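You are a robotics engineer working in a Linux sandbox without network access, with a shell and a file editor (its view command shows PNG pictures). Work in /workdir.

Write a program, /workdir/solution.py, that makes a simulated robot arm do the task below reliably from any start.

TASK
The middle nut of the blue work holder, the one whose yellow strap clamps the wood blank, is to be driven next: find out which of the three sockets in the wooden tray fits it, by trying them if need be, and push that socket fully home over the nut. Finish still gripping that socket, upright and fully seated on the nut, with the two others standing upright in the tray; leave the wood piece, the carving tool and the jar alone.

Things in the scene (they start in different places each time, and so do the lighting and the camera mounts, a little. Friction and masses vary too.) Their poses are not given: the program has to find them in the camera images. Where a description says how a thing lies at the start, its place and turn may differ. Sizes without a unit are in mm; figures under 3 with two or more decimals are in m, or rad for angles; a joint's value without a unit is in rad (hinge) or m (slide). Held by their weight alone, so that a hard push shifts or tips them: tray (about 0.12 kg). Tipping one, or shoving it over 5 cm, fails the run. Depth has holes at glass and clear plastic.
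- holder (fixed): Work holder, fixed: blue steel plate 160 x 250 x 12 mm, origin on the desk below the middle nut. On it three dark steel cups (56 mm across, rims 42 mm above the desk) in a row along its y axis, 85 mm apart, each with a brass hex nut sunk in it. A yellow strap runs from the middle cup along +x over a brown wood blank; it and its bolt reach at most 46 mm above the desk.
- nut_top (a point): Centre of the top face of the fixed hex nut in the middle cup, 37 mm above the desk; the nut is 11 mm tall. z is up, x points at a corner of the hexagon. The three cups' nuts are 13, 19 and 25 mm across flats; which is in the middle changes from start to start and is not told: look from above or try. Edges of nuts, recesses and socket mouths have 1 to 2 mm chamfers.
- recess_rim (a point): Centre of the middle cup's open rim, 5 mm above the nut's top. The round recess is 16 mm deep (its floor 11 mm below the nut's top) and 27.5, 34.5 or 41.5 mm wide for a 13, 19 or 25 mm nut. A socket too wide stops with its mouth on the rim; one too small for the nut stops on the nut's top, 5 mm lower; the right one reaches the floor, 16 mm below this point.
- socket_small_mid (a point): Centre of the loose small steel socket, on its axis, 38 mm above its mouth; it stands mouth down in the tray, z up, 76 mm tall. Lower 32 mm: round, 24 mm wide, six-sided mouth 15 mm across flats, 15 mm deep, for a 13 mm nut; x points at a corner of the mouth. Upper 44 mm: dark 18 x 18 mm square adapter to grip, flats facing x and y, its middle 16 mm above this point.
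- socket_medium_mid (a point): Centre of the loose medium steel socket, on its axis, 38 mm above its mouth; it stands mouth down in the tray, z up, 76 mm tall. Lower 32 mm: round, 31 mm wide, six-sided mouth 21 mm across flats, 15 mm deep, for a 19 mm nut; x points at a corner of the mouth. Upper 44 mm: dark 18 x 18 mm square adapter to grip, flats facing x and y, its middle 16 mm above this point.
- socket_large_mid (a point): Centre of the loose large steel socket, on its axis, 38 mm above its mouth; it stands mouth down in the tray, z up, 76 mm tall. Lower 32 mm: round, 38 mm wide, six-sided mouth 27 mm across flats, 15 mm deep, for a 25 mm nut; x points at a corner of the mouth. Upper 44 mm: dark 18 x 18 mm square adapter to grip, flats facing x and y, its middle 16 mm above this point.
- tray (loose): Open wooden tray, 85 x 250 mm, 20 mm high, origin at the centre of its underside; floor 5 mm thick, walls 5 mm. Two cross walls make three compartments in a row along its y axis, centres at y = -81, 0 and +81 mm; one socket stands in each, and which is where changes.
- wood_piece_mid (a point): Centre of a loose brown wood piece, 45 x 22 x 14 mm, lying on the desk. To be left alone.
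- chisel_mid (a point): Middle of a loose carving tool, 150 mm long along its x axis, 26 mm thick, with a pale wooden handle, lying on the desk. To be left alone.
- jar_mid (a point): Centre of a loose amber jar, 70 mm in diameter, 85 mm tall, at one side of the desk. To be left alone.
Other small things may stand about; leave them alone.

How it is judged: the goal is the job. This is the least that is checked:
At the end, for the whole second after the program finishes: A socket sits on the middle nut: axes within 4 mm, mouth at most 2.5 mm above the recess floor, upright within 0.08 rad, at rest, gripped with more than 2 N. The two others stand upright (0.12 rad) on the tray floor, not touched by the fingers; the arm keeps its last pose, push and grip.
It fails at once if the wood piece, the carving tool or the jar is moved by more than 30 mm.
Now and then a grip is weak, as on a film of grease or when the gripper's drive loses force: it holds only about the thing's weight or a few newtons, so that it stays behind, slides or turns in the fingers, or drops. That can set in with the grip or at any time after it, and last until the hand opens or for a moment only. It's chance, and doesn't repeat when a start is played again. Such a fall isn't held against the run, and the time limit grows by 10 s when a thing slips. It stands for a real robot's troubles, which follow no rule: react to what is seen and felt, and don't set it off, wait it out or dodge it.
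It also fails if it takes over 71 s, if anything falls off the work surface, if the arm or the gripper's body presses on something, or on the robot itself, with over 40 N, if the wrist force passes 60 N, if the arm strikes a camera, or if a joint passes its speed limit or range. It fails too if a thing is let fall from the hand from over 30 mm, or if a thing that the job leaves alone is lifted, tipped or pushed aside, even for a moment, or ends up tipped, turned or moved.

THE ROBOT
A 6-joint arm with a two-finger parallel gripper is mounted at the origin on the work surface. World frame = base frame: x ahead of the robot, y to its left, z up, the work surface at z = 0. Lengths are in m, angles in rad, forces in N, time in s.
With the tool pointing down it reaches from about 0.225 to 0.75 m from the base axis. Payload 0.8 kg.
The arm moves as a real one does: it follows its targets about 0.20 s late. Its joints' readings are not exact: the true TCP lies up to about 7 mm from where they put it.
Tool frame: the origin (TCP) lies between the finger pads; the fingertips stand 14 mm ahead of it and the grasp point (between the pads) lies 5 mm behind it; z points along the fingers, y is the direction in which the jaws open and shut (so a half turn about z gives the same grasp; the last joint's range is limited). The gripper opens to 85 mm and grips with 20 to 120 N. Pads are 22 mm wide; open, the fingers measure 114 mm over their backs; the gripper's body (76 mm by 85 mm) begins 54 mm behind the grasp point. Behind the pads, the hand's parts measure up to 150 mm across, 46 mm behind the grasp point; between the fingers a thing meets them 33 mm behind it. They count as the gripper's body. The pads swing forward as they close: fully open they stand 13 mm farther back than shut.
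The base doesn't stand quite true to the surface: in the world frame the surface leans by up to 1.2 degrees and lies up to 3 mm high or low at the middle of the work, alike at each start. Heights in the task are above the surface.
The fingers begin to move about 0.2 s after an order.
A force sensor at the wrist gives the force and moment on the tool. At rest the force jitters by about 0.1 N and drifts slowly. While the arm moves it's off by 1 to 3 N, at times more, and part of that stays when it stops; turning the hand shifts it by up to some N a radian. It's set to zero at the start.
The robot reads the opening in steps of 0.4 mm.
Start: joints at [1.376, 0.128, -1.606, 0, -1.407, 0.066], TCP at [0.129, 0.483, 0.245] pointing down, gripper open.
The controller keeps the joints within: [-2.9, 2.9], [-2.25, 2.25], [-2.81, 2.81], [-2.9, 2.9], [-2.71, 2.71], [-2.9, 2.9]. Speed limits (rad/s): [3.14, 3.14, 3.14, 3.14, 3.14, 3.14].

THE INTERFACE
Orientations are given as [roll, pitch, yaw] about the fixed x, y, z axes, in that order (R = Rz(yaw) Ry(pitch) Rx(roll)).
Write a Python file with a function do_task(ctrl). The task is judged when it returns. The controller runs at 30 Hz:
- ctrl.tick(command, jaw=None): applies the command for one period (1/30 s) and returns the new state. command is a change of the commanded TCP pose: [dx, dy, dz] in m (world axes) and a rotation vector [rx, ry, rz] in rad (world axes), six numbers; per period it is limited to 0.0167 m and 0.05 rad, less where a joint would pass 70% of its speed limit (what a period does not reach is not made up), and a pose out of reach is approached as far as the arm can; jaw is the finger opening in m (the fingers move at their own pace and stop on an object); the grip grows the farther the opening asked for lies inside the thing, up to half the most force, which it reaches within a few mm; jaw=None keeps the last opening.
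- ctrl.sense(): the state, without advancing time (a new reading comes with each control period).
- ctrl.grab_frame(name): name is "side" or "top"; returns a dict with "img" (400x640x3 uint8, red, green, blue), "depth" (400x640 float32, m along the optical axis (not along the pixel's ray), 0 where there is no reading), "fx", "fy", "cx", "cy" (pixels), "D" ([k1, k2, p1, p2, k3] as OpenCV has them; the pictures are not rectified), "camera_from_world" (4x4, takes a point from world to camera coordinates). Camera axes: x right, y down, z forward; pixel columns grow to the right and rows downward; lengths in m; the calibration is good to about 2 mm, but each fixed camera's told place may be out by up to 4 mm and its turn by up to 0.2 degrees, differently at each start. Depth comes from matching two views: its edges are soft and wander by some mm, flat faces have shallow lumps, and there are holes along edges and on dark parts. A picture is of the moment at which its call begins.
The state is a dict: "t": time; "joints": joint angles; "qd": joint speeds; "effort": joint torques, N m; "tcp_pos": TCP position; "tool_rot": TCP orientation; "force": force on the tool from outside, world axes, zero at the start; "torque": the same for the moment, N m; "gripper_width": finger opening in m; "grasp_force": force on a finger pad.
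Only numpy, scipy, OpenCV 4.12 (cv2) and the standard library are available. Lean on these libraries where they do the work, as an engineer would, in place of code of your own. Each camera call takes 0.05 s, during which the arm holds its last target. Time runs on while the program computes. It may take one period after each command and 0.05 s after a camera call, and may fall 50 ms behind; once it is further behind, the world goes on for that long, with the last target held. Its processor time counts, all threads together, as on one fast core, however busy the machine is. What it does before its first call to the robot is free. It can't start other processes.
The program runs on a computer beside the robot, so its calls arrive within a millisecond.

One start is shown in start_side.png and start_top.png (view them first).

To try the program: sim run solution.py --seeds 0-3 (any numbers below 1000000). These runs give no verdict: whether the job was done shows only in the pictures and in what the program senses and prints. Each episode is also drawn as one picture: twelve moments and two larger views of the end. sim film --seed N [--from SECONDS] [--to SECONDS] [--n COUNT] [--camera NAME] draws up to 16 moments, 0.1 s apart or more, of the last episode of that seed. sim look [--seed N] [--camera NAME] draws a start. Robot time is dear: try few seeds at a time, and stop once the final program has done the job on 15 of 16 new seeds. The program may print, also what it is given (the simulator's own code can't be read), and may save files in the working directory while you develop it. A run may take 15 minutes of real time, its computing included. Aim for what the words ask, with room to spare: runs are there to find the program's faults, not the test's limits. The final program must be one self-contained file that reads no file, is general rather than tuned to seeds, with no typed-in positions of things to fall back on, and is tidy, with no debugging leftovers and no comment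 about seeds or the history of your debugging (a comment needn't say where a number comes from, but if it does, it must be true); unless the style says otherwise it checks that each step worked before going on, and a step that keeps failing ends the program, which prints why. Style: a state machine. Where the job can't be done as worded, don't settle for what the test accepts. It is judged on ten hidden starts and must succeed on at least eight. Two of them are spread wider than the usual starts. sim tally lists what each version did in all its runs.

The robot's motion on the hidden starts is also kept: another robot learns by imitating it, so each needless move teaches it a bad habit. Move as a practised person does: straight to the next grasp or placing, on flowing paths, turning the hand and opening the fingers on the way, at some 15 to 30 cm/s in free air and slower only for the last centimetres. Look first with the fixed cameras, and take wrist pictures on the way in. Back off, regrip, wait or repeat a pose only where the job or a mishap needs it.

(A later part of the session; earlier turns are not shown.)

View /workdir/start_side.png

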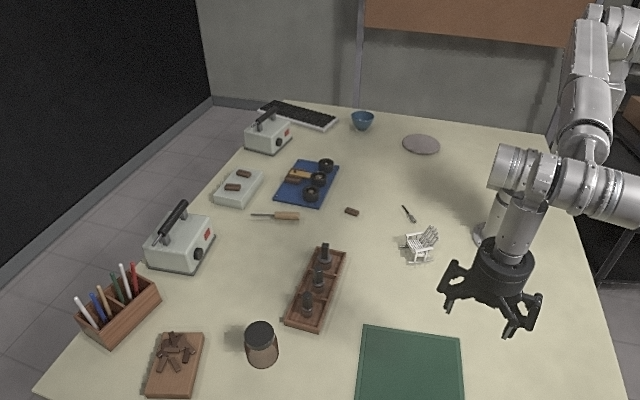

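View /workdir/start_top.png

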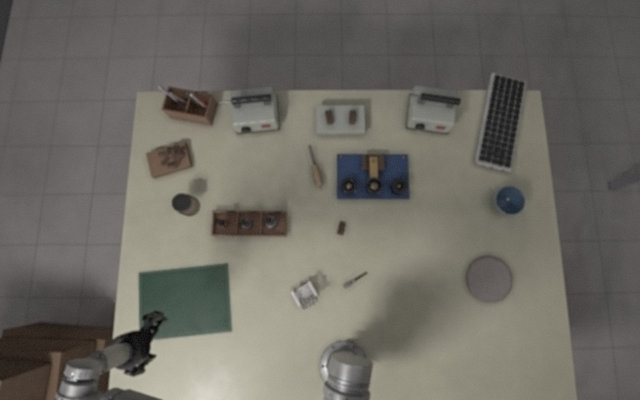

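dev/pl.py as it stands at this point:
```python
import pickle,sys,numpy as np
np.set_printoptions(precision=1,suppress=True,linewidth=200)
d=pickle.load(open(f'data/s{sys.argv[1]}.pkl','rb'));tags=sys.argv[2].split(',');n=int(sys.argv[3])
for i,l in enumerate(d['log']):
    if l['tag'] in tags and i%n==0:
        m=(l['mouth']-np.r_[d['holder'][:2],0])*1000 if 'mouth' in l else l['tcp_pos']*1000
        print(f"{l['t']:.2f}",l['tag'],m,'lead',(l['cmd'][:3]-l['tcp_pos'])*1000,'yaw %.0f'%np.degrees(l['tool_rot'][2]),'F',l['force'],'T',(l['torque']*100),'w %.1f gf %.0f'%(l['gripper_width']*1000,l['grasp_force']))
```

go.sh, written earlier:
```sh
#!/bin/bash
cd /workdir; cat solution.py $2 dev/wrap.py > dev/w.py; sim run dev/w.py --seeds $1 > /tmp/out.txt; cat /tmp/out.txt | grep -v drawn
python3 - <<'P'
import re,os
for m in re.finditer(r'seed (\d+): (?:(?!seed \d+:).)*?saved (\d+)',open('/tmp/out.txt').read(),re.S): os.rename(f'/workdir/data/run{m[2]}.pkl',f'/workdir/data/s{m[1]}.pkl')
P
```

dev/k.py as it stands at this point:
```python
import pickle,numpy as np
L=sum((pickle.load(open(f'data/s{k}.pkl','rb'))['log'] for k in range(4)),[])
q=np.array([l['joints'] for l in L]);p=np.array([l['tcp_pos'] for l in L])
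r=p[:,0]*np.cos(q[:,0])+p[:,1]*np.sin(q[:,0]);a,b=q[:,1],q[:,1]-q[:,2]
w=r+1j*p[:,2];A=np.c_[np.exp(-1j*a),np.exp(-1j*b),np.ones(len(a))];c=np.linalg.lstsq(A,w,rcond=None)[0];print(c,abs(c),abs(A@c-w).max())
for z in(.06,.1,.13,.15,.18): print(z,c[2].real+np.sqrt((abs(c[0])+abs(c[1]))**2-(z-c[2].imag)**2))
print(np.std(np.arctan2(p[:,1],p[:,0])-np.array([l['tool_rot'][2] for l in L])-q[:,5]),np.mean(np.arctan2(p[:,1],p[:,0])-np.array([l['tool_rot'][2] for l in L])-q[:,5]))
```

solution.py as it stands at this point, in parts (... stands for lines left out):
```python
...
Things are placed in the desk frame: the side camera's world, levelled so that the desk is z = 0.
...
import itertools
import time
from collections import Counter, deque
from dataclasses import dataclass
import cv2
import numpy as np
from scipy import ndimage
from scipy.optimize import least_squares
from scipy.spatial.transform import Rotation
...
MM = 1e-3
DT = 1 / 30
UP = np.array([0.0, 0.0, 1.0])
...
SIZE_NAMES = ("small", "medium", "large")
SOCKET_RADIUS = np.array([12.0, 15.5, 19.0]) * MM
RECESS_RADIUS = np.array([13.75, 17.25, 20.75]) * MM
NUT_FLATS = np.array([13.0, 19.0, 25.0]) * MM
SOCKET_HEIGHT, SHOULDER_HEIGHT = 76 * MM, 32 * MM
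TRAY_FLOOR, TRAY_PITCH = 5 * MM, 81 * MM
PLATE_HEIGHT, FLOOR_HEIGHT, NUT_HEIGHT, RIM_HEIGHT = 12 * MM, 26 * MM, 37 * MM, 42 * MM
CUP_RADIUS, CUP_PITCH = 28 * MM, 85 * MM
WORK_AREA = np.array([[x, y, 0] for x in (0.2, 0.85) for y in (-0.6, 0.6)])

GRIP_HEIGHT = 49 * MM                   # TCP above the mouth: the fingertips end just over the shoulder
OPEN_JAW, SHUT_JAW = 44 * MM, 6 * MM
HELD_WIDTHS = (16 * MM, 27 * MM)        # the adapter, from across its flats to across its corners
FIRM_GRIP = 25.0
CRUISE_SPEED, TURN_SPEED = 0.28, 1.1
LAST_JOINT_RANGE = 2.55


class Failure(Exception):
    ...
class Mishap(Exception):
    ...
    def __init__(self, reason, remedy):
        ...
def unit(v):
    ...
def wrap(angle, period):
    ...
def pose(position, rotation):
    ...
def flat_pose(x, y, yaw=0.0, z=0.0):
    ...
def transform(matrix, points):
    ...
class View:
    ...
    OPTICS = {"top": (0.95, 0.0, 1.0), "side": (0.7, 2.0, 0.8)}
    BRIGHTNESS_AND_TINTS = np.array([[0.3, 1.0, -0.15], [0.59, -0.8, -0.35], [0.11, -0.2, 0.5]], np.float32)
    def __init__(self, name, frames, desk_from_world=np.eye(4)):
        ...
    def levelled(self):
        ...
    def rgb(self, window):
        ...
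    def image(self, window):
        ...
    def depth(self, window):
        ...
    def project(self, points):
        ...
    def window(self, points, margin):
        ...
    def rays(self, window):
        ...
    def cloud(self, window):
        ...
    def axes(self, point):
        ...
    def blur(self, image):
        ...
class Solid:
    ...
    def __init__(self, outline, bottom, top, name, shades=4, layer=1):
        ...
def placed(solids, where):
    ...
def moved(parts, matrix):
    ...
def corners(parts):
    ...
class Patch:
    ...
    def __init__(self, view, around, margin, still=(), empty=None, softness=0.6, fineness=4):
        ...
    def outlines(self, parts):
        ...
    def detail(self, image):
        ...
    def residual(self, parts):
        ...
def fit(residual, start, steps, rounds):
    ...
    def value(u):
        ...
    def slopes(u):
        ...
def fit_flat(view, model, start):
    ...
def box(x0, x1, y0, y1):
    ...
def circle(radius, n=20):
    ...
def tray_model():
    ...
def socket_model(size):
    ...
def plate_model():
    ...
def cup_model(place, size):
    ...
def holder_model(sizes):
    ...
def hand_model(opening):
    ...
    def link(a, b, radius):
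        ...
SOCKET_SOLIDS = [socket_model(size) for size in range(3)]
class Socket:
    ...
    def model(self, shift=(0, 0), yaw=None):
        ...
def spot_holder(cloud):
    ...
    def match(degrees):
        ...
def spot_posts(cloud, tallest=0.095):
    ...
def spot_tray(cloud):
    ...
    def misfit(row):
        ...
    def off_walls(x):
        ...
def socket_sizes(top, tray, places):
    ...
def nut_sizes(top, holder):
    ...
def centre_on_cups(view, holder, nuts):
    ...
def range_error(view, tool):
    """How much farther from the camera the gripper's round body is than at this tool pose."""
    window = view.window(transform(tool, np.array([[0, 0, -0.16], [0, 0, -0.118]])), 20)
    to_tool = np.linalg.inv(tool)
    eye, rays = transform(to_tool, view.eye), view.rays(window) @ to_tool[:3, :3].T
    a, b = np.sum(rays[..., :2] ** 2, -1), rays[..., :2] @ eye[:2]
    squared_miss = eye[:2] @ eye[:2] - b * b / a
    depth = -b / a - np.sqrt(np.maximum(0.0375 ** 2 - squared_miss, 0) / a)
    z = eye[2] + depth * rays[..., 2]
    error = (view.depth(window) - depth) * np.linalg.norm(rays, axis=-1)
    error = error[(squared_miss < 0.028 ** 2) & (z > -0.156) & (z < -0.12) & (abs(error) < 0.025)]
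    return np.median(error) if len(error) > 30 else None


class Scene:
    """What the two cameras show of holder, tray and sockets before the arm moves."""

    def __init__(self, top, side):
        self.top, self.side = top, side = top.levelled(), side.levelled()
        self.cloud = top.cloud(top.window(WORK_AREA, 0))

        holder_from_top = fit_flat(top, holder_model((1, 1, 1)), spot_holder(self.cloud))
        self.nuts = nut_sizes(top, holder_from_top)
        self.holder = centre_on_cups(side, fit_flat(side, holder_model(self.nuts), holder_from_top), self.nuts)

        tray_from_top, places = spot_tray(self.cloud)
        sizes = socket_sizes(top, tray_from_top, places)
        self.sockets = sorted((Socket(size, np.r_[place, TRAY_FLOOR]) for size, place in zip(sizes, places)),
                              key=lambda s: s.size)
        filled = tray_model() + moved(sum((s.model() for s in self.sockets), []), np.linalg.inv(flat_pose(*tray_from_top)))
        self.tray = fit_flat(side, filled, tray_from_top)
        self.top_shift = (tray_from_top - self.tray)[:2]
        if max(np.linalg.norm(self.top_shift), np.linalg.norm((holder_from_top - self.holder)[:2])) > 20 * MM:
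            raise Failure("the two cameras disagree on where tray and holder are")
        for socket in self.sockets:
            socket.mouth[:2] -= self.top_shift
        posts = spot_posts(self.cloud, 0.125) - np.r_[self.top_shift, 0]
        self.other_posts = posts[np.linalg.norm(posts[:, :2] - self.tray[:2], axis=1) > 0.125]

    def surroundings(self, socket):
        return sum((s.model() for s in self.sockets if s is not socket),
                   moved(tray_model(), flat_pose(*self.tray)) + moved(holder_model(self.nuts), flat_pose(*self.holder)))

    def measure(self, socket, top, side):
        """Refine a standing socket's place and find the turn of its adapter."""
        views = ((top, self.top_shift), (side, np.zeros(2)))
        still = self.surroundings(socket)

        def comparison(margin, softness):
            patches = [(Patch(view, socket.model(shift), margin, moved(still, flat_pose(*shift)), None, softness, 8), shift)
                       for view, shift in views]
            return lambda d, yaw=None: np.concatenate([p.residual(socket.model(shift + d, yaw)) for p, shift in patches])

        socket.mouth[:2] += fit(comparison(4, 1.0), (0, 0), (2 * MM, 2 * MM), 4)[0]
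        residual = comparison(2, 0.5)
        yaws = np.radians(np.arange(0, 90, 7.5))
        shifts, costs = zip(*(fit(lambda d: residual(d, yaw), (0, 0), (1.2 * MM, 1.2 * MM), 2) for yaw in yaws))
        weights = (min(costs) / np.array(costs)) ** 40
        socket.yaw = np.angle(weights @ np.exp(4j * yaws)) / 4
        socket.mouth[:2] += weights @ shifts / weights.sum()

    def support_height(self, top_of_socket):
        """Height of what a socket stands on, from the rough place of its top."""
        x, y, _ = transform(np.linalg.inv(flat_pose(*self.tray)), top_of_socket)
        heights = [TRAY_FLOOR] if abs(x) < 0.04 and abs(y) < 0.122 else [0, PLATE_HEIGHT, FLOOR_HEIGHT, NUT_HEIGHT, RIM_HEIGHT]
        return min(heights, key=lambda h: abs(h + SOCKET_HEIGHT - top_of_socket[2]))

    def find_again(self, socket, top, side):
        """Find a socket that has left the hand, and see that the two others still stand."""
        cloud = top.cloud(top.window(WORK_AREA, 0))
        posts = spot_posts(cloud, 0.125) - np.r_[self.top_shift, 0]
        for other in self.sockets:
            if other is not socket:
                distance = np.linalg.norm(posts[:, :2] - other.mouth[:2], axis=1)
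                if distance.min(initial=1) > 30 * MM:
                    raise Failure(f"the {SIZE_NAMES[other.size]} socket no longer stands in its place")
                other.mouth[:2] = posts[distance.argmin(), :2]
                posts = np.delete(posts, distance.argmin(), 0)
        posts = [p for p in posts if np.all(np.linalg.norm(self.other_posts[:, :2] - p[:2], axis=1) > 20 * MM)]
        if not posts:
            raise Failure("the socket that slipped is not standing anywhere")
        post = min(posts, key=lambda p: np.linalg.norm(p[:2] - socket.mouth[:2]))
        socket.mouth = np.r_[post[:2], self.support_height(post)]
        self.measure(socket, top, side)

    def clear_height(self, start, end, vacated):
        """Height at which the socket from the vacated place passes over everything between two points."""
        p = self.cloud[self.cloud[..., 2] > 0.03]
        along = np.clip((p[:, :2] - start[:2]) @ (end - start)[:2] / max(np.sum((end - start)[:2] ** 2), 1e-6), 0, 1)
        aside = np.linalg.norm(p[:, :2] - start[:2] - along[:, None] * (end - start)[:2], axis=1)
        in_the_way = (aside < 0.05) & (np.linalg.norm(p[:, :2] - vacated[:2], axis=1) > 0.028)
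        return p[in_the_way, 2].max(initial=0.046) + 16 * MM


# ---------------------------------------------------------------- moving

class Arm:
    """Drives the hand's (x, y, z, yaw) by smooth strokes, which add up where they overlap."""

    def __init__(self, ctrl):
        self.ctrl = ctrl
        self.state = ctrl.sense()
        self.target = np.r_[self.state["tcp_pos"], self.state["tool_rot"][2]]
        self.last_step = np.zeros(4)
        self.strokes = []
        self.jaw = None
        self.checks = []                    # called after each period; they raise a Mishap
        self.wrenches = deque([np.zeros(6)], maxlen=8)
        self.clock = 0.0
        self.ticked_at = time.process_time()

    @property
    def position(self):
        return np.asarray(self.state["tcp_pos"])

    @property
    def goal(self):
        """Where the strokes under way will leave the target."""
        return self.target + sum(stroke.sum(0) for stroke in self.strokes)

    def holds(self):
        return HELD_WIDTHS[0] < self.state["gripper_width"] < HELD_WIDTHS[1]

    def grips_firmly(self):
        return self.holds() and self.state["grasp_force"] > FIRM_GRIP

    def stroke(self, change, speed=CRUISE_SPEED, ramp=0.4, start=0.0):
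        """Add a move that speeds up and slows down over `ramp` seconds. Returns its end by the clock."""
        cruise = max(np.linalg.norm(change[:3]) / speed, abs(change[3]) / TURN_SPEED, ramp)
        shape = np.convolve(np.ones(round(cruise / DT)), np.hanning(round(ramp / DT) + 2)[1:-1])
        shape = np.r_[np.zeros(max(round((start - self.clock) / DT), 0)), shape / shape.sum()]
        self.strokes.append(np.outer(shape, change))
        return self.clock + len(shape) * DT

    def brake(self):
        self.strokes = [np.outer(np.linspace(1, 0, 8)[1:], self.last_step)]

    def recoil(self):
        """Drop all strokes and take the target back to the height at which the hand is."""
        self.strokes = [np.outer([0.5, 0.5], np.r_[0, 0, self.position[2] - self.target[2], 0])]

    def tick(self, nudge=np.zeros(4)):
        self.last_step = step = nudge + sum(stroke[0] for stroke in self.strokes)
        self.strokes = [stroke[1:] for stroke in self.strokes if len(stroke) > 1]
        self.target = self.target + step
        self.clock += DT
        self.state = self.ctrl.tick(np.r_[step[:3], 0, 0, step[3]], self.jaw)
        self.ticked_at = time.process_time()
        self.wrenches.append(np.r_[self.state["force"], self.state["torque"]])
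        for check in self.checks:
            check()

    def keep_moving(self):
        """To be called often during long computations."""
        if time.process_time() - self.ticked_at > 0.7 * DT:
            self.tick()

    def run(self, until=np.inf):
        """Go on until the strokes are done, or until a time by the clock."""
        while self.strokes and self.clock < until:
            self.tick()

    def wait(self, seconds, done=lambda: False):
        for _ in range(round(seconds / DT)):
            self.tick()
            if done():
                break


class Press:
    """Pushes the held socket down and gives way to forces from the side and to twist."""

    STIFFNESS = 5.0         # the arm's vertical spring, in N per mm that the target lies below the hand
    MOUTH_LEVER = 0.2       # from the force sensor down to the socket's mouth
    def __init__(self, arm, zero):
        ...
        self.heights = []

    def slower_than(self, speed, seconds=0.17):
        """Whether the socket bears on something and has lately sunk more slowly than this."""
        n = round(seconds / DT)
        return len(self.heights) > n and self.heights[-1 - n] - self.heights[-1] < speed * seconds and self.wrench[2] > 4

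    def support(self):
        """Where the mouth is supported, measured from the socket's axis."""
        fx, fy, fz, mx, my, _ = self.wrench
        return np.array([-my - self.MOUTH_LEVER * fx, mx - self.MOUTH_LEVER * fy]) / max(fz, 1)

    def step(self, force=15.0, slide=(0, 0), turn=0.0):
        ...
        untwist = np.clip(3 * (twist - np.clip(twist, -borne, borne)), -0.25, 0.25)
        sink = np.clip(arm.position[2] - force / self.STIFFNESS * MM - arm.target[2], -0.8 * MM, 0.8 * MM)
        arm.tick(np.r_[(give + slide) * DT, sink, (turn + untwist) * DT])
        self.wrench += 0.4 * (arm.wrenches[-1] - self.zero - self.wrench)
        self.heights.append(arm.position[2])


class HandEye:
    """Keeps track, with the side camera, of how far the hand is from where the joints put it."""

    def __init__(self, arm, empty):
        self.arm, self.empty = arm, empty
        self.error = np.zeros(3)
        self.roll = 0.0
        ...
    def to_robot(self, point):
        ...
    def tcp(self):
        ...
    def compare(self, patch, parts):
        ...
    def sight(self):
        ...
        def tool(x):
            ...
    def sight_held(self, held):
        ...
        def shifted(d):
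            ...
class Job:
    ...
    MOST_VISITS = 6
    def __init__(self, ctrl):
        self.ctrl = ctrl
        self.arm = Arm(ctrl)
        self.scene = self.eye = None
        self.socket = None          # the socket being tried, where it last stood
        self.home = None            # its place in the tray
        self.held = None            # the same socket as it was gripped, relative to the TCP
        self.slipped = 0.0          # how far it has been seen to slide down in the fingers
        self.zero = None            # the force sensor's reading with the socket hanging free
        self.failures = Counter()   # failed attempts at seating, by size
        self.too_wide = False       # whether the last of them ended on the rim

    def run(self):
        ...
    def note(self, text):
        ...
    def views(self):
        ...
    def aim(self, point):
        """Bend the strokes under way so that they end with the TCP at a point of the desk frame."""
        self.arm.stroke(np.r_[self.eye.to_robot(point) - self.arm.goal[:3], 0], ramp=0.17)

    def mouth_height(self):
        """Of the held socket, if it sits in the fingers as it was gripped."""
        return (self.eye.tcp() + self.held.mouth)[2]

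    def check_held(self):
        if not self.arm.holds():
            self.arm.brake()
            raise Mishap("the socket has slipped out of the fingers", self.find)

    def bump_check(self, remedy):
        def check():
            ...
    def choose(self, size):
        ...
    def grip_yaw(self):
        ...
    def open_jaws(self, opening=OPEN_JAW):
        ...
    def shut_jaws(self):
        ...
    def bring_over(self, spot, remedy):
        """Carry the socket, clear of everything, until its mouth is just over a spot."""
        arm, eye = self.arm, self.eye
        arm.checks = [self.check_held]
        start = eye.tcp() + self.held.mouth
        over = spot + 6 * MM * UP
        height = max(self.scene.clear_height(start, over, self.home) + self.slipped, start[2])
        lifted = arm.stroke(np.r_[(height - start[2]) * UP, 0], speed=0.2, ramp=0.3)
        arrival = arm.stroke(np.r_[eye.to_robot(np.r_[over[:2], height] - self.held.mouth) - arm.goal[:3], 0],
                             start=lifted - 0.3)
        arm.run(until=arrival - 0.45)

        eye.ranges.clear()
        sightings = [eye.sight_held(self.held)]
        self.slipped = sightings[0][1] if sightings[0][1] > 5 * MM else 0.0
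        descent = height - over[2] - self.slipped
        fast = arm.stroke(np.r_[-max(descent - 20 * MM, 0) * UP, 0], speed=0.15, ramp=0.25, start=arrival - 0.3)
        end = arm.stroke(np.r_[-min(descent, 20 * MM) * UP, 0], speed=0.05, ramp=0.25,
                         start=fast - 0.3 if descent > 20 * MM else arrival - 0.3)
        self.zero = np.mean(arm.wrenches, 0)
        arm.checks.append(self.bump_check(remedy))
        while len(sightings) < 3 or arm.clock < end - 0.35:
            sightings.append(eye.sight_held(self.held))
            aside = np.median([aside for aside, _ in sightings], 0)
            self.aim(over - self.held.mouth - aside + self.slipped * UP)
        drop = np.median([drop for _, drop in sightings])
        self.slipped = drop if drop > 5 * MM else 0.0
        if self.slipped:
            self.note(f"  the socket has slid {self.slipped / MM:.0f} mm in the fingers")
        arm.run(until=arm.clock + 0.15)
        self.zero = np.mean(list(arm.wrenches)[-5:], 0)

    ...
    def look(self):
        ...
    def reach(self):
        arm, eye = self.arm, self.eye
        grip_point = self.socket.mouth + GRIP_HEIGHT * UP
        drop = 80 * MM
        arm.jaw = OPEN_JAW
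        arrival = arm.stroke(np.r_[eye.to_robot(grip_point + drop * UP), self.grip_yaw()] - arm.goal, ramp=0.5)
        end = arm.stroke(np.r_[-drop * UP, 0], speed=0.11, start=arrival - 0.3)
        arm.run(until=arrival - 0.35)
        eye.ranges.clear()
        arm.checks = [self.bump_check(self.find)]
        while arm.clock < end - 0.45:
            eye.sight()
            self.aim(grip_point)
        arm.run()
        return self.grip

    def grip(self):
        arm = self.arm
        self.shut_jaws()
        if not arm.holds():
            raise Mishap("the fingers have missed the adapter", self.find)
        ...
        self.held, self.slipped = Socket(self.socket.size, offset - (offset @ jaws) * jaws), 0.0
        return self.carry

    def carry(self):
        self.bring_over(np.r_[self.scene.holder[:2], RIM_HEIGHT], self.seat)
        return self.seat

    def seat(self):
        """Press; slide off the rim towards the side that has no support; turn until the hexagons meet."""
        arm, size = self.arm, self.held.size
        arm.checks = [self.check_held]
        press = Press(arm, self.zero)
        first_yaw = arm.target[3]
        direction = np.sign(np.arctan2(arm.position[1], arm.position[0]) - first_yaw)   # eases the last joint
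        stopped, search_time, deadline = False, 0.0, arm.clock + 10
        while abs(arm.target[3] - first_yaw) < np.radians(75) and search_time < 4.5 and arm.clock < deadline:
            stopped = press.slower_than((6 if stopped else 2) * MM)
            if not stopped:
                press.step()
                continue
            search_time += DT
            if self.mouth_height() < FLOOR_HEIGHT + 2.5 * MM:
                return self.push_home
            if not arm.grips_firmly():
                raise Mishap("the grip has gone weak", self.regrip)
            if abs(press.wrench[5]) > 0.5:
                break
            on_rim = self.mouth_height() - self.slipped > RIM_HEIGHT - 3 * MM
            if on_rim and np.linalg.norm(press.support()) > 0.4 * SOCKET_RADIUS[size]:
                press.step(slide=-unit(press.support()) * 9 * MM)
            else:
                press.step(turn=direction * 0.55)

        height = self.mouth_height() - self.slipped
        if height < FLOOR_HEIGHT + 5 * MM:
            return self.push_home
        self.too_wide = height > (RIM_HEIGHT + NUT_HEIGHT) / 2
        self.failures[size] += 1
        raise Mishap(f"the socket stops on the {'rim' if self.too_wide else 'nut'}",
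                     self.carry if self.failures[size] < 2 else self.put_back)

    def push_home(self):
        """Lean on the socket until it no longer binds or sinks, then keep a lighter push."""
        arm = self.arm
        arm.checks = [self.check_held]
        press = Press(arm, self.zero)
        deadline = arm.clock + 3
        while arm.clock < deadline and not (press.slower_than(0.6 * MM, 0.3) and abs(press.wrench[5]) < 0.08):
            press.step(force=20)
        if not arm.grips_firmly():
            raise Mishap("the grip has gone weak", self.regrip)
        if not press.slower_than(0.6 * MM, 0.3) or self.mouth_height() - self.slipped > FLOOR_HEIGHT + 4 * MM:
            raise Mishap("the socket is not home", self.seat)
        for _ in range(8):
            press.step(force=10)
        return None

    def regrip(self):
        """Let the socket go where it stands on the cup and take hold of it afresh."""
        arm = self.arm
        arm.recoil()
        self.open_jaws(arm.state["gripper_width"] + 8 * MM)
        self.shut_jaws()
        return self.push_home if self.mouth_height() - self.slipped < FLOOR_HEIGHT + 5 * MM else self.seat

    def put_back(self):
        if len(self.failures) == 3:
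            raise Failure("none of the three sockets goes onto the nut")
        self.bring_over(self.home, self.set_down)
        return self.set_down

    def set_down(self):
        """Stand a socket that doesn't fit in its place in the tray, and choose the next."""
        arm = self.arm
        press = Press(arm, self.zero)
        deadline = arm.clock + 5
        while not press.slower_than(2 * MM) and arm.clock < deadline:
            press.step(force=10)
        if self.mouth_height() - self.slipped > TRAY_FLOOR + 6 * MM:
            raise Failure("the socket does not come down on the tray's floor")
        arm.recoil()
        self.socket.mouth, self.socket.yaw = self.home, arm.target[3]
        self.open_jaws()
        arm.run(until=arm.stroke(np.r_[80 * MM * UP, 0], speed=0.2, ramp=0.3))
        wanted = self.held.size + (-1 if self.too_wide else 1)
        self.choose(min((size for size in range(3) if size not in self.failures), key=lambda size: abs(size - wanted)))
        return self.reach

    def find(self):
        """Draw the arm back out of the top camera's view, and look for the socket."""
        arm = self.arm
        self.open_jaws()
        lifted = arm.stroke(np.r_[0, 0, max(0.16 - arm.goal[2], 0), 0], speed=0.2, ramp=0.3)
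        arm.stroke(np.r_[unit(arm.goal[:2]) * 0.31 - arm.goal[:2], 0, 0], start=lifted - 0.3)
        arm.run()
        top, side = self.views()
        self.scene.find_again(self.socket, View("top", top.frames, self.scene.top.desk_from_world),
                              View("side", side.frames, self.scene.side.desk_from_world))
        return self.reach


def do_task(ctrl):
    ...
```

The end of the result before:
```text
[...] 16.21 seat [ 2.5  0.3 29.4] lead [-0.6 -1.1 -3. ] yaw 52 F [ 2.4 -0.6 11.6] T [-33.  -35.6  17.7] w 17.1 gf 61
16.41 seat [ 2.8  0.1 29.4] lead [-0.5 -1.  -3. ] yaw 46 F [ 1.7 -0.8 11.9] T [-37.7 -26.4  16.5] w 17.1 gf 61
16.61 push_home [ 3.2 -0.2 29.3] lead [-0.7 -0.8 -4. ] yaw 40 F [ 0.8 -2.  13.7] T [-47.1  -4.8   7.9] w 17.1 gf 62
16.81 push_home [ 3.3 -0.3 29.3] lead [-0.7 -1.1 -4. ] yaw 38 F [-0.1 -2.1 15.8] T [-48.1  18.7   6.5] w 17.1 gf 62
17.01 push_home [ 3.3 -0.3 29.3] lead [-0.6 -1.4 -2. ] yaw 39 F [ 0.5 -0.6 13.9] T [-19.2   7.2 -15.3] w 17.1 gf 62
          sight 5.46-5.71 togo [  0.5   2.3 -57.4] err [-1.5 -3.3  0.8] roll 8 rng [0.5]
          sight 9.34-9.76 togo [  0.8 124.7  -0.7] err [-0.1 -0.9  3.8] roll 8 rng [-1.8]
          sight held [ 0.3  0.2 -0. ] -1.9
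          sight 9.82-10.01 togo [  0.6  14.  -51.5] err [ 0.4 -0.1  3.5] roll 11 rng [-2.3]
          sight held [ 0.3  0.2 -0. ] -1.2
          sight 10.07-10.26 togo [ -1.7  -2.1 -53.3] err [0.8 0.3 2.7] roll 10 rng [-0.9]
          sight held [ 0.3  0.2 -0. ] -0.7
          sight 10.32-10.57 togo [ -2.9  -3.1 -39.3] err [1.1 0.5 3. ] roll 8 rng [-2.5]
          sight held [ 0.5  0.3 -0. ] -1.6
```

```bash
cd /workdir; cat > dev/lev.py <<'E'
import pickle,numpy as np
R=[]
for k in range(16):
    L=[l for l in pickle.load(open(f'data/s{k}.pkl','rb'))['log'] if l['tag']=='seat'];W=np.array([np.r_[l['force'],l['torque']] for l in L]);W-=W[3:10].mean(0)
    f=np.hypot(W[:,0],W[:,1]);m=(f>2.5)&(abs(W[:,2])<.4*f)
    R+=list(((W[:,3]*W[:,1]-W[:,4]*W[:,0])/f**2)[m])
print(len(R),np.percentile(R,[10,50,90]))
E
python3 dev/lev.py; python3 - <<'E'
s=open('solution.py').read()
s=s.replace("MOUTH_LEVER = 0.2       #","MOUTH_LEVER = 0.23      #")
a=s.index("    def support(self):");b=s.index("class HandEye")
s=s[:a]+'''    def lopsided_support(self, radius):
        """Towards the socket's edge that lies on a flat surface, or None if it isn't held up that way."""
        fx, fy, fz, mx, my, _ = self.wrench
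        point = np.array([-my - self.MOUTH_LEVER * fx, mx - self.MOUTH_LEVER * fy]) / max(fz, 1)
        return unit(point) if np.hypot(fx, fy) < 0.5 * fz and np.linalg.norm(point) > 0.4 * radius else None

    def step(self, force=15.0, slide=None, turn=0.0):
        """One period of pushing, with a direction to slide in or a turning speed added."""
        arm = self.arm
        lead = arm.target[:3] - arm.position
        sideways, twist = np.linalg.norm(self.wrench[:2]), self.wrench[5]
        if slide is not None:
            across = 0.3 * (4.5 * MM * slide - lead[:2])
        elif self.wrench[:2] @ lead[:2] < -2 * MM * sideways:
            across = -0.2 * lead[:2]            # the arm's spring is wound up against the force
        else:
            across = self.wrench[:2] * max(sideways - 0.7, 0) / max(sideways, 0.7) * 1.2 * MM * DT
        borne = 0.35 if turn else 0.04
        untwist = np.clip(3 * (twist - np.clip(twist, -borne, borne)), -0.25, 0.25)
        sink = np.clip(-force / self.STIFFNESS * MM - lead[2], -0.8 * MM, 0.8 * MM)
        arm.tick(np.r_[across, sink, (turn + untwist) * DT])
        self.wrench += 0.4 * (arm.wrenches[-1] - self.zero - self.wrench)
        self.heights.append(arm.position[2])


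'''+s[b:]
a=s.index("    def seat(self):");b=s.index("    def find(self):")
s=s[:a]+'''    def seat(self):
        """Press; slide off the rim away from the edge that lies on it; turn until the hexagons meet."""
        arm, size = self.arm, self.held.size
        arm.checks = [self.check_held]
        press = Press(arm, self.zero)
        first_yaw = arm.target[3]
        direction = np.sign(np.arctan2(arm.position[1], arm.position[0]) - first_yaw)   # eases the last joint
        stopped, turning_heights, deadline = False, [], arm.clock + 8
        while abs(arm.target[3] - first_yaw) < np.radians(75) and arm.clock < deadline:
            stopped = press.slower_than((6 if stopped else 2) * MM)
            if not stopped:
                press.step()
                continue
            if self.mouth_height() < FLOOR_HEIGHT + 2.5 * MM:
                return self.push_home
            if not arm.grips_firmly():
                raise Mishap("the grip has gone weak", self.regrip)
            # Where the height leaves doubt: on the floor, unlike on the nut's corners, turning doesn't change it.
            level = len(turning_heights) >= 20 and np.ptp(turning_heights[-20:]) < 0.3 * MM
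            if self.near_floor() and (level or abs(press.wrench[5]) > 0.5):
                return self.push_home
            edge = press.lopsided_support(SOCKET_RADIUS[size])
            if edge is not None and self.mouth_height() - self.slipped > NUT_HEIGHT + 1.5 * MM:
                press.step(force=11, slide=-edge)
            else:
                press.step(turn=direction * 0.55)
                turning_heights.append(arm.position[2])

        self.too_wide = self.mouth_height() - self.slipped > NUT_HEIGHT + 2 * MM
        self.failures[size] += 1
        raise Mishap(f"the socket stops on the {'rim' if self.too_wide else 'nut'}",
                     self.carry if self.failures[size] < 2 else self.put_back)

    def push_home(self):
        """Lean on the socket until it no longer binds or sinks, then keep a lighter push."""
        arm = self.arm
        arm.checks = [self.check_held]
        press = Press(arm, self.zero)
        deadline = arm.clock + 3
        while arm.clock < deadline and not (press.slower_than(0.6 * MM, 0.3) and abs(press.wrench[5]) < 0.08):
            press.step(force=20)
        if not (press.slower_than(0.6 * MM, 0.3) and self.near_floor()):
            raise Mishap("the socket is not home", self.seat)
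        for _ in range(8):
            press.step(force=10)
        if not arm.grips_firmly():
            raise Mishap("the grip has gone weak", self.regrip)
        return None

    def regrip(self):
        """Let the socket go where it stands on the cup and take hold of it afresh."""
        self.arm.recoil()
        self.open_jaws(self.arm.state["gripper_width"] + 8 * MM)
        self.shut_jaws()
        return self.seat

    def put_back(self):
        if len(self.failures) == 3:
            raise Failure("none of the three sockets goes onto the nut")
        self.bring_over(self.home, self.set_down)
        self.socket.mouth = self.home
        return self.set_down

    def set_down(self):
        """Stand the socket down; then grip it afresh or, if it doesn't fit, choose another."""
        arm, size = self.arm, self.held.size
        arm.checks = [self.check_held]
        press = Press(arm, self.zero)
        deadline = arm.clock + 6
        while not press.slower_than(2 * MM):
            press.step(force=13)
            if arm.clock > deadline:
                raise Failure("the socket does not come down on anything")
        arm.checks = []
        arm.recoil()
        self.open_jaws()
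        self.socket.yaw = arm.target[3]
        if self.failures[size] < 2:
            arm.stroke(np.r_[(self.socket.mouth[2] + GRIP_HEIGHT - self.eye.tcp()[2]) * UP, 0], speed=0.05, ramp=0.2)
            arm.run()
            return self.grip
        arm.stroke(np.r_[APPROACH * UP, 0], speed=0.2, ramp=0.3)
        arm.run()
        wanted = size - 1 if self.too_wide else size + 1
        self.choose(min((other for other in range(3) if other not in self.failures), key=lambda s: abs(s - wanted)))
        return self.reach

'''+s[b:]
s=s.replace('''    def check_held(self):''','''    def near_floor(self):
        return self.mouth_height() - self.slipped < FLOOR_HEIGHT + 5.5 * MM

    def check_firm(self):
        if not self.arm.grips_firmly():
            self.arm.recoil()
            raise Mishap("the grip has gone weak in lifting", self.set_down)

    def check_held(self):''')
s=s.replace('''        arm.run(until=arrival - 0.45)

''','''        if from_rest:
            arm.checks.append(self.check_firm)
            arm.run(until=lifted - 0.25)
            arm.checks.pop()
        arm.run(until=arrival - 0.45)

''').replace('''        over = spot + 6 * MM * UP
''','''        from_rest = np.linalg.norm(start - self.socket.mouth) < 5 * MM
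        over = spot + 6 * MM * UP
''')
s=s.replace("        drop = 80 * MM\n","").replace("grip_point + drop * UP","grip_point + APPROACH * UP").replace("-drop * UP, 0], speed=0.11","-APPROACH * UP, 0], speed=0.11")
s=s.replace("OPEN_JAW, SHUT","APPROACH = 80 * MM                      # the straight way down onto a socket\nOPEN_JAW, SHUT",1)
s=s.replace('''        arm.run()
        return self.grip

    def grip(self):
        arm = self.arm
''','''        arm.run()
        return self.grip

    def grip(self):
        arm = self.arm
        self.zero = np.mean(arm.wrenches, 0)
''')
s=s.replace("# the force sensor's reading with the socket hanging free","# the force sensor's reading just before contact")
open('solution.py','w').write(s)
E
F='sight|printed|saved| s  (look|reach|grip|carry)$'
dev/go.sh 14-17 dev/f_off.py | grep -vE "$F" | cut -c1-170;  python3 dev/pl.py 14 seat 5 | cut -c1-125 | head -40
```

```text
177 [0.20809553 0.22511588 0.24332166]
seed 14: ran (14.51 s, 1.11 s of it while the program computed)
  peaks (forces smoothed over 0.04 s; joint_speed as a share of its limit): {'wrist_N': 22.89, 'joint_speed': 0.29}
      1.5 s    trying the large socket
          offset [ 6.5 -2.6  0. ]
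      8.6 s  seat
     12.5 s  push_home
    done: the socket is seated on the middle nut
    END t 13.1 w 17.5 gf 62 F [ 0.   1.7 15.1] mouth-cup [-0.5  0.8  1.6] held [  0.1  -0.1 -50. ]
seed 15: ran (17.52 s, 1.68 s of it while the program computed)
  peaks (forces smoothed over 0.04 s; joint_speed as a share of its limit): {'wrist_N': 14.02, 'joint_speed': 0.3}
      2.1 s    trying the medium socket
          offset [-1.3 -6.9  0. ]
     11.7 s  seat
     15.5 s  push_home
    done: the socket is seated on the middle nut
    END t 16.1 w 17.1 gf 61 F [ 2.  -0.9  8.3] mouth-cup [-0.5  0.4  3.2] held [ -0.    0.  -50.1]
seed 16: ran (12.56 s, 0.62 s of it while the program computed)
  peaks (forces smoothed over 0.04 s; joint_speed as a share of its limit): {'wrist_N': 18.3, 'joint_speed': 0.25}
      1.0 s    trying the small socket
          offset [-6.1 -3.4  0. ]
      7.7 s  seat
     10.6 s  push_home
    done: the socket is seated on the middle nut
    END t 11.2 w 17.5 gf 60 F [-0.5  0.1 10.8] mouth-cup [ 1.2 -0.2  0.1] held [  0.   -0.3 -50. ]
seed 17: ran (14.62 s, 1.07 s of it while the program computed)
  peaks (forces smoothed over 0.04 s; joint_speed as a share of its limit): {'wrist_N': 27.42, 'joint_speed': 0.27}
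      1.5 s    trying the small socket
          offset [-6.4 -2.8  0. ]
      9.1 s  seat
     12.6 s  push_home
    done: the socket is seated on the middle nut
    END t 13.2 w 21.3 gf 60 F [-0.9 -0.8 15.7] mouth-cup [-0.1 -3.2 -0.4] held [ -0.2  -0.3 -50.1]
4 run
8.68 seat [ 6.1 -1.9 59.6] lead [ 0.1 -0.6 -7.4] yaw 120 F [ 0.4 -0.2 -3.4] T [ 3.7  1.4 -0.3] w 17.5 gf 60
8.84 seat [ 6.2 -2.2 52.8] lead [ 0.1 -0.4 -2.4] yaw 120 F [-0.1  0.1 -3.2] T [ 2.   2.5 -1. ] w 17.5 gf 60
9.01 seat [ 6.6 -2.4 51.6] lead [-0.3 -0.2 -2.6] yaw 120 F [ 0.1  0.1 -3.1] T [ 1.6 -1.1 -0.1] w 17.5 gf 60
9.18 seat [ 6.4 -2.4 49.7] lead [-0.2 -0.3 -2.6] yaw 120 F [ 0.4  0.2 -2.9] T [ 1.1  1.6 -0.5] w 17.5 gf 60
9.34 seat [ 6.4 -2.4 47.8] lead [-0.1 -0.3 -2.6] yaw 120 F [ 0.2  0.4 -3. ] T [-0.1  0.4 -0.8] w 17.5 gf 60
9.51 seat [ 6.3 -2.4 46. ] lead [-0.1 -0.3 -2.6] yaw 120 F [ 0.1  0.2 -2.7] T [1.9 1.8 1.3] w 17.5 gf 60
9.68 seat [ 6.3 -2.4 44.1] lead [-0.1 -0.3 -2.6] yaw 120 F [ 0.4  0.4 -3. ] T [ 1.5  1.3 -0.6] w 17.5 gf 60
9.84 seat [ 6.8 -2.6 43.5] lead [-0.9  0.  -3. ] yaw 120 F [-1.6  0.8  8.1] T [ 9.5 14.2 -1.8] w 17.5 gf 62
10.01 seat [ 7.4 -2.8 43.4] lead [-3.7  1.2 -2.2] yaw 120 F [-0.8  0.4  7.8] T [ 3.9 -8.5 -0.3] w 17.5 gf 62
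10.18 seat [ 6.8 -2.6 43.4] lead [-3.7  0.9 -2.2] yaw 120 F [ 1.2 -0.4  6. ] T [ -8.5 -44.9  -0.7] w 17.5 gf 61
10.34 seat [ 5.7 -2.2 43.3] lead [-3.6  1.3 -2.2] yaw 120 F [ 1.7 -0.5  5.9] T [-10.8 -50.7   0.7] w 17.5 gf 61
10.51 seat [ 4.8 -2.  43.3] lead [-3.6  1.4 -2.2] yaw 120 F [ 1.5 -0.7  5.8] T [-19.2 -49.6  -0.4] w 17.5 gf 61
10.68 seat [ 3.9 -1.6 43.2] lead [-3.4  1.7 -2.2] yaw 120 F [ 1.6 -0.5  5. ] T [-20.3 -49.7  -0. ] w 17.5 gf 61
10.84 seat [ 1.2 -0.6 41.6] lead [ 0.2  1.9 -1.2] yaw 120 F [ 0.   0.6 -3.4] T [ 2.4  5.7 -0.2] w 17.5 gf 60
11.01 seat [-0.9  1.3 39.2] lead [ 0.9  0.3 -2.9] yaw 120 F [ 0.7  0.7 -2.7] T [3.  1.4 0.5] w 17.5 gf 60
11.18 seat [ 0.3  1.8 37.9] lead [ 0.1 -0.1 -2.6] yaw 120 F [ 0.   0.2 -2.7] T [ 1.6  1.  -1.5] w 17.5 gf 60
11.34 seat [ 0.4  1.8 36.4] lead [-0.   0.  -2.8] yaw 120 F [-2.  -1.6  0.8] T [-39.6  50.2  -2.7] w 17.5 gf 60
11.51 seat [ 0.2  1.4 35.3] lead [-0.2  0.1 -2.9] yaw 120 F [-5.2 -2.3  6.7] T [-60.2 122.8  -4.9] w 17.5 gf 61
11.68 seat [-0.   1.3 34.6] lead [-0.6 -0.1 -2.3] yaw 120 F [-3.6 -3.3  0.8] T [-77.5  90.   -6.6] w 17.5 gf 60
11.84 seat [-0.4  1.2 32.7] lead [-1.  -0.5 -2.8] yaw 120 F [-3.  -2.3  3. ] T [-54.5  70.   -9.8] w 17.5 gf 61
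12.01 seat [-0.5  1.1 31.4] lead [-1.4 -0.7 -2.7] yaw 119 F [-2.1 -1.5  5. ] T [-36.9  45.9  -9.9] w 17.5 gf 61
12.18 seat [-0.6  1.  29.9] lead [-1.5 -0.9 -2.7] yaw 117 F [-0.  -0.5  3.8] T [-20.6  -2.1  -9.7] w 17.5 gf 61
12.34 seat [-0.7  1.  28.1] lead [-1.4 -0.8 -2.6] yaw 115 F [ 2.4 -0.1  4.7] T [-17.1 -62.7  -4.7] w 17.5 gf 61
12.51 seat [-0.6  0.9 27.6] lead [-1.4 -0.7 -3. ] yaw 114 F [ 0.7  0.5 14.4] T [21.5  2.2  3.6] w 17.5 gf 62
```

```bash
cd /workdir; python3 - <<'E'
s=open('solution.py').read()
s=s.replace("arm.run(until=arm.clock + 0.15)","arm.run(until=max(end, arm.clock + 0.15))")
s=s.replace("-0.8 * MM, 0.8 * MM)\n        arm.tick(np.r_[across","-0.8 * MM, 0.8 * MM * (self.wrench[2] > 2))\n        arm.tick(np.r_[across")
open('solution.py','w').write(s)
E
cat > dev/f_wrong.py <<'E'

_ch=Job.choose
def ch(self,size):
    if not self.failures: size={0:1,1:0,2:1}[size]
    _ch(self,size)
Job.choose=ch
E
cat > dev/f_low.py <<'E'

_re,_gr=Job.reach,Job.grip
def reach(self):
    self.socket.mouth[2]+=.014;return _re(self)
Job.reach=reach
E
cat > dev/f_weak.py <<'E'

_gf=Arm.grips_firmly;N={}
def gf(self):
    if TAG[0] in('carry','push_home'):
        N[TAG[0]]=N.get(TAG[0],0)+1
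        if N[TAG[0]]=={'carry':7,'push_home':1}[TAG[0]]: return False
    return _gf(self)
Arm.grips_firmly=gf
E
F='sight|printed|saved'
dev/go.sh 18-20 dev/f_wrong.py | grep -vE "$F" | cut -c1-170; dev/go.sh 21-22 dev/f_low.py | grep -vE "sight [0-9]|printed|saved" | cut -c1-170;dev/go.sh 23 dev/f_weak.py | grep -vE "$F" | cut -c1-170
```

```text
seed 18: ran (34.18 s, 1.27 s of it while the program computed)
  peaks (forces smoothed over 0.04 s; joint_speed as a share of its limit): {'wrist_N': 21.95, 'joint_speed': 0.18}
      0.0 s  look
      1.4 s    trying the small socket
      1.4 s  reach
      4.3 s  grip
      4.8 s  carry
      7.9 s  seat
     11.8 s    the socket stops on the nut
     11.8 s  carry
     13.6 s  seat
     17.4 s    the socket stops on the nut
     17.4 s  put_back
     20.9 s  set_down
     23.2 s    trying the medium socket
     23.2 s  reach
     25.2 s  grip
     25.6 s  carry
     29.4 s  seat
     32.1 s  push_home
    done: the socket is seated on the middle nut
    END t 32.7 w 17.5 gf 62 F [-0.1  0.3 13.2] mouth-cup [ 0.5 -2.3 -0.7] held [  0.1  -0.6 -50. ]
seed 19: ran (62.38 s, 1.41 s of it while the program computed)
  peaks (forces smoothed over 0.04 s; joint_speed as a share of its limit): {'wrist_N': 20.13, 'joint_speed': 0.22}
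      0.0 s  look
      1.6 s    trying the medium socket
      1.6 s  reach
      4.4 s  grip
      4.8 s  carry
      8.2 s  seat
     12.1 s    the socket stops on the nut
     12.1 s  carry
     13.9 s  seat
     19.2 s    the socket stops on the rim
     19.2 s  put_back
     23.1 s  set_down
     25.1 s    trying the small socket
     25.1 s  reach
     27.0 s  grip
     27.5 s  carry
     31.4 s  seat
     37.2 s    the socket stops on the rim
     37.2 s  carry
     38.9 s  seat
     44.6 s    the socket stops on the rim
     44.6 s  put_back
     48.8 s    the socket has slid 5 mm in the fingers
     49.0 s  set_down
     50.6 s    trying the large socket
     50.6 s  reach
     52.6 s  grip
     53.0 s  carry
     57.5 s  seat
     60.4 s  push_home
    done: the socket is seated on the middle nut
    END t 61.0 w 17.5 gf 63 F [-0.7  1.  16.7] mouth-cup [-0.1 -2.5 -1.1] held [  0.2  -0.2 -49.9]
seed 20: ran (36.28 s, 0.87 s of it while the program computed)
  peaks (forces smoothed over 0.04 s; joint_speed as a share of its limit): {'wrist_N': 24.41, 'joint_speed': 0.21}
      0.0 s  look
      1.2 s    trying the medium socket
      1.2 s  reach
      4.8 s  grip
      5.2 s  carry
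      7.7 s  seat
     12.9 s    the socket stops on the rim
     12.9 s  carry
     14.6 s  seat
     21.3 s    the socket stops on the rim
     21.3 s  put_back
     23.9 s  set_down
     26.1 s    trying the small socket
     26.1 s  reach
     28.1 s  grip
     28.6 s  carry
     31.9 s  seat
     34.3 s  push_home
    done: the socket is seated on the middle nut
    END t 34.9 w 17.5 gf 60 F [ 0.1  0.1 13.2] mouth-cup [ 0.9 -0.6  0.5] held [  0.1  -0.3 -49.9]
3 run
seed 21: ran (13.39 s, 1.02 s of it while the program computed)
  peaks (forces smoothed over 0.04 s; joint_speed as a share of its limit): {'wrist_N': 14.02, 'joint_speed': 0.22}
      0.0 s  look
      1.4 s    trying the large socket
      1.4 s  reach
      5.1 s  grip
      5.6 s  carry
          sight held [-1.1 -0.4  0. ] 14.1
          sight held [-0.1 -0.   0. ] 24.8
          sight held [-1.  -0.5  0. ] 14.6
      8.1 s    the socket has slid 15 mm in the fingers
      8.3 s  seat
     11.3 s  push_home
    done: the socket is seated on the middle nut
    END t 12.0 w 16.7 gf 62 F [0.8 0.3 8. ] mouth-cup [ 2.  -0.3 14.2] held [ -0.1  -0.3 -50. ]
seed 22: ran (12.85 s, 0.48 s of it while the program computed)
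  peaks (forces smoothed over 0.04 s; joint_speed as a share of its limit): {'wrist_N': 20.69, 'joint_speed': 0.28}
      0.0 s  look
      0.9 s    trying the large socket
      0.9 s  reach
      4.6 s  grip
      5.0 s  carry
          sight held [ 0.7  0.2 -0. ] 12.0
          sight held [-0. -0.  0.] 15.0
          sight held [ 0.3  0.1 -0. ] 15.0
      7.3 s    the socket has slid 15 mm in the fingers
      7.5 s  seat
     10.8 s  push_home
    done: the socket is seated on the middle nut
    END t 11.4 w 16.7 gf 64 F [-0.1  1.4 15.9] mouth-cup [ 1.9 -1.1 14.8] held [  0.   -0.1 -50. ]
2 run
seed 23: ran (17.94 s, 0.86 s of it while the program computed)
  peaks (forces smoothed over 0.04 s; joint_speed as a share of its limit): {'wrist_N': 22.71, 'joint_speed': 0.25}
      0.0 s  look
      1.3 s    trying the large socket
      1.3 s  reach
      5.9 s  grip
      6.4 s  carry
      6.6 s    the grip has gone weak in lifting
      6.6 s  set_down
      8.0 s  grip
      8.4 s  carry
     11.9 s  seat
     14.3 s  push_home
     14.9 s    the grip has gone weak
     14.9 s  regrip
     15.5 s  seat
     15.9 s  push_home
    done: the socket is seated on the middle nut
    END t 16.5 w 17.1 gf 64 F [ 0.1 -0.8 12.1] mouth-cup [-0.6 -2.1  0.8] held [ -0.   -0.3 -50.1]
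1 run
```

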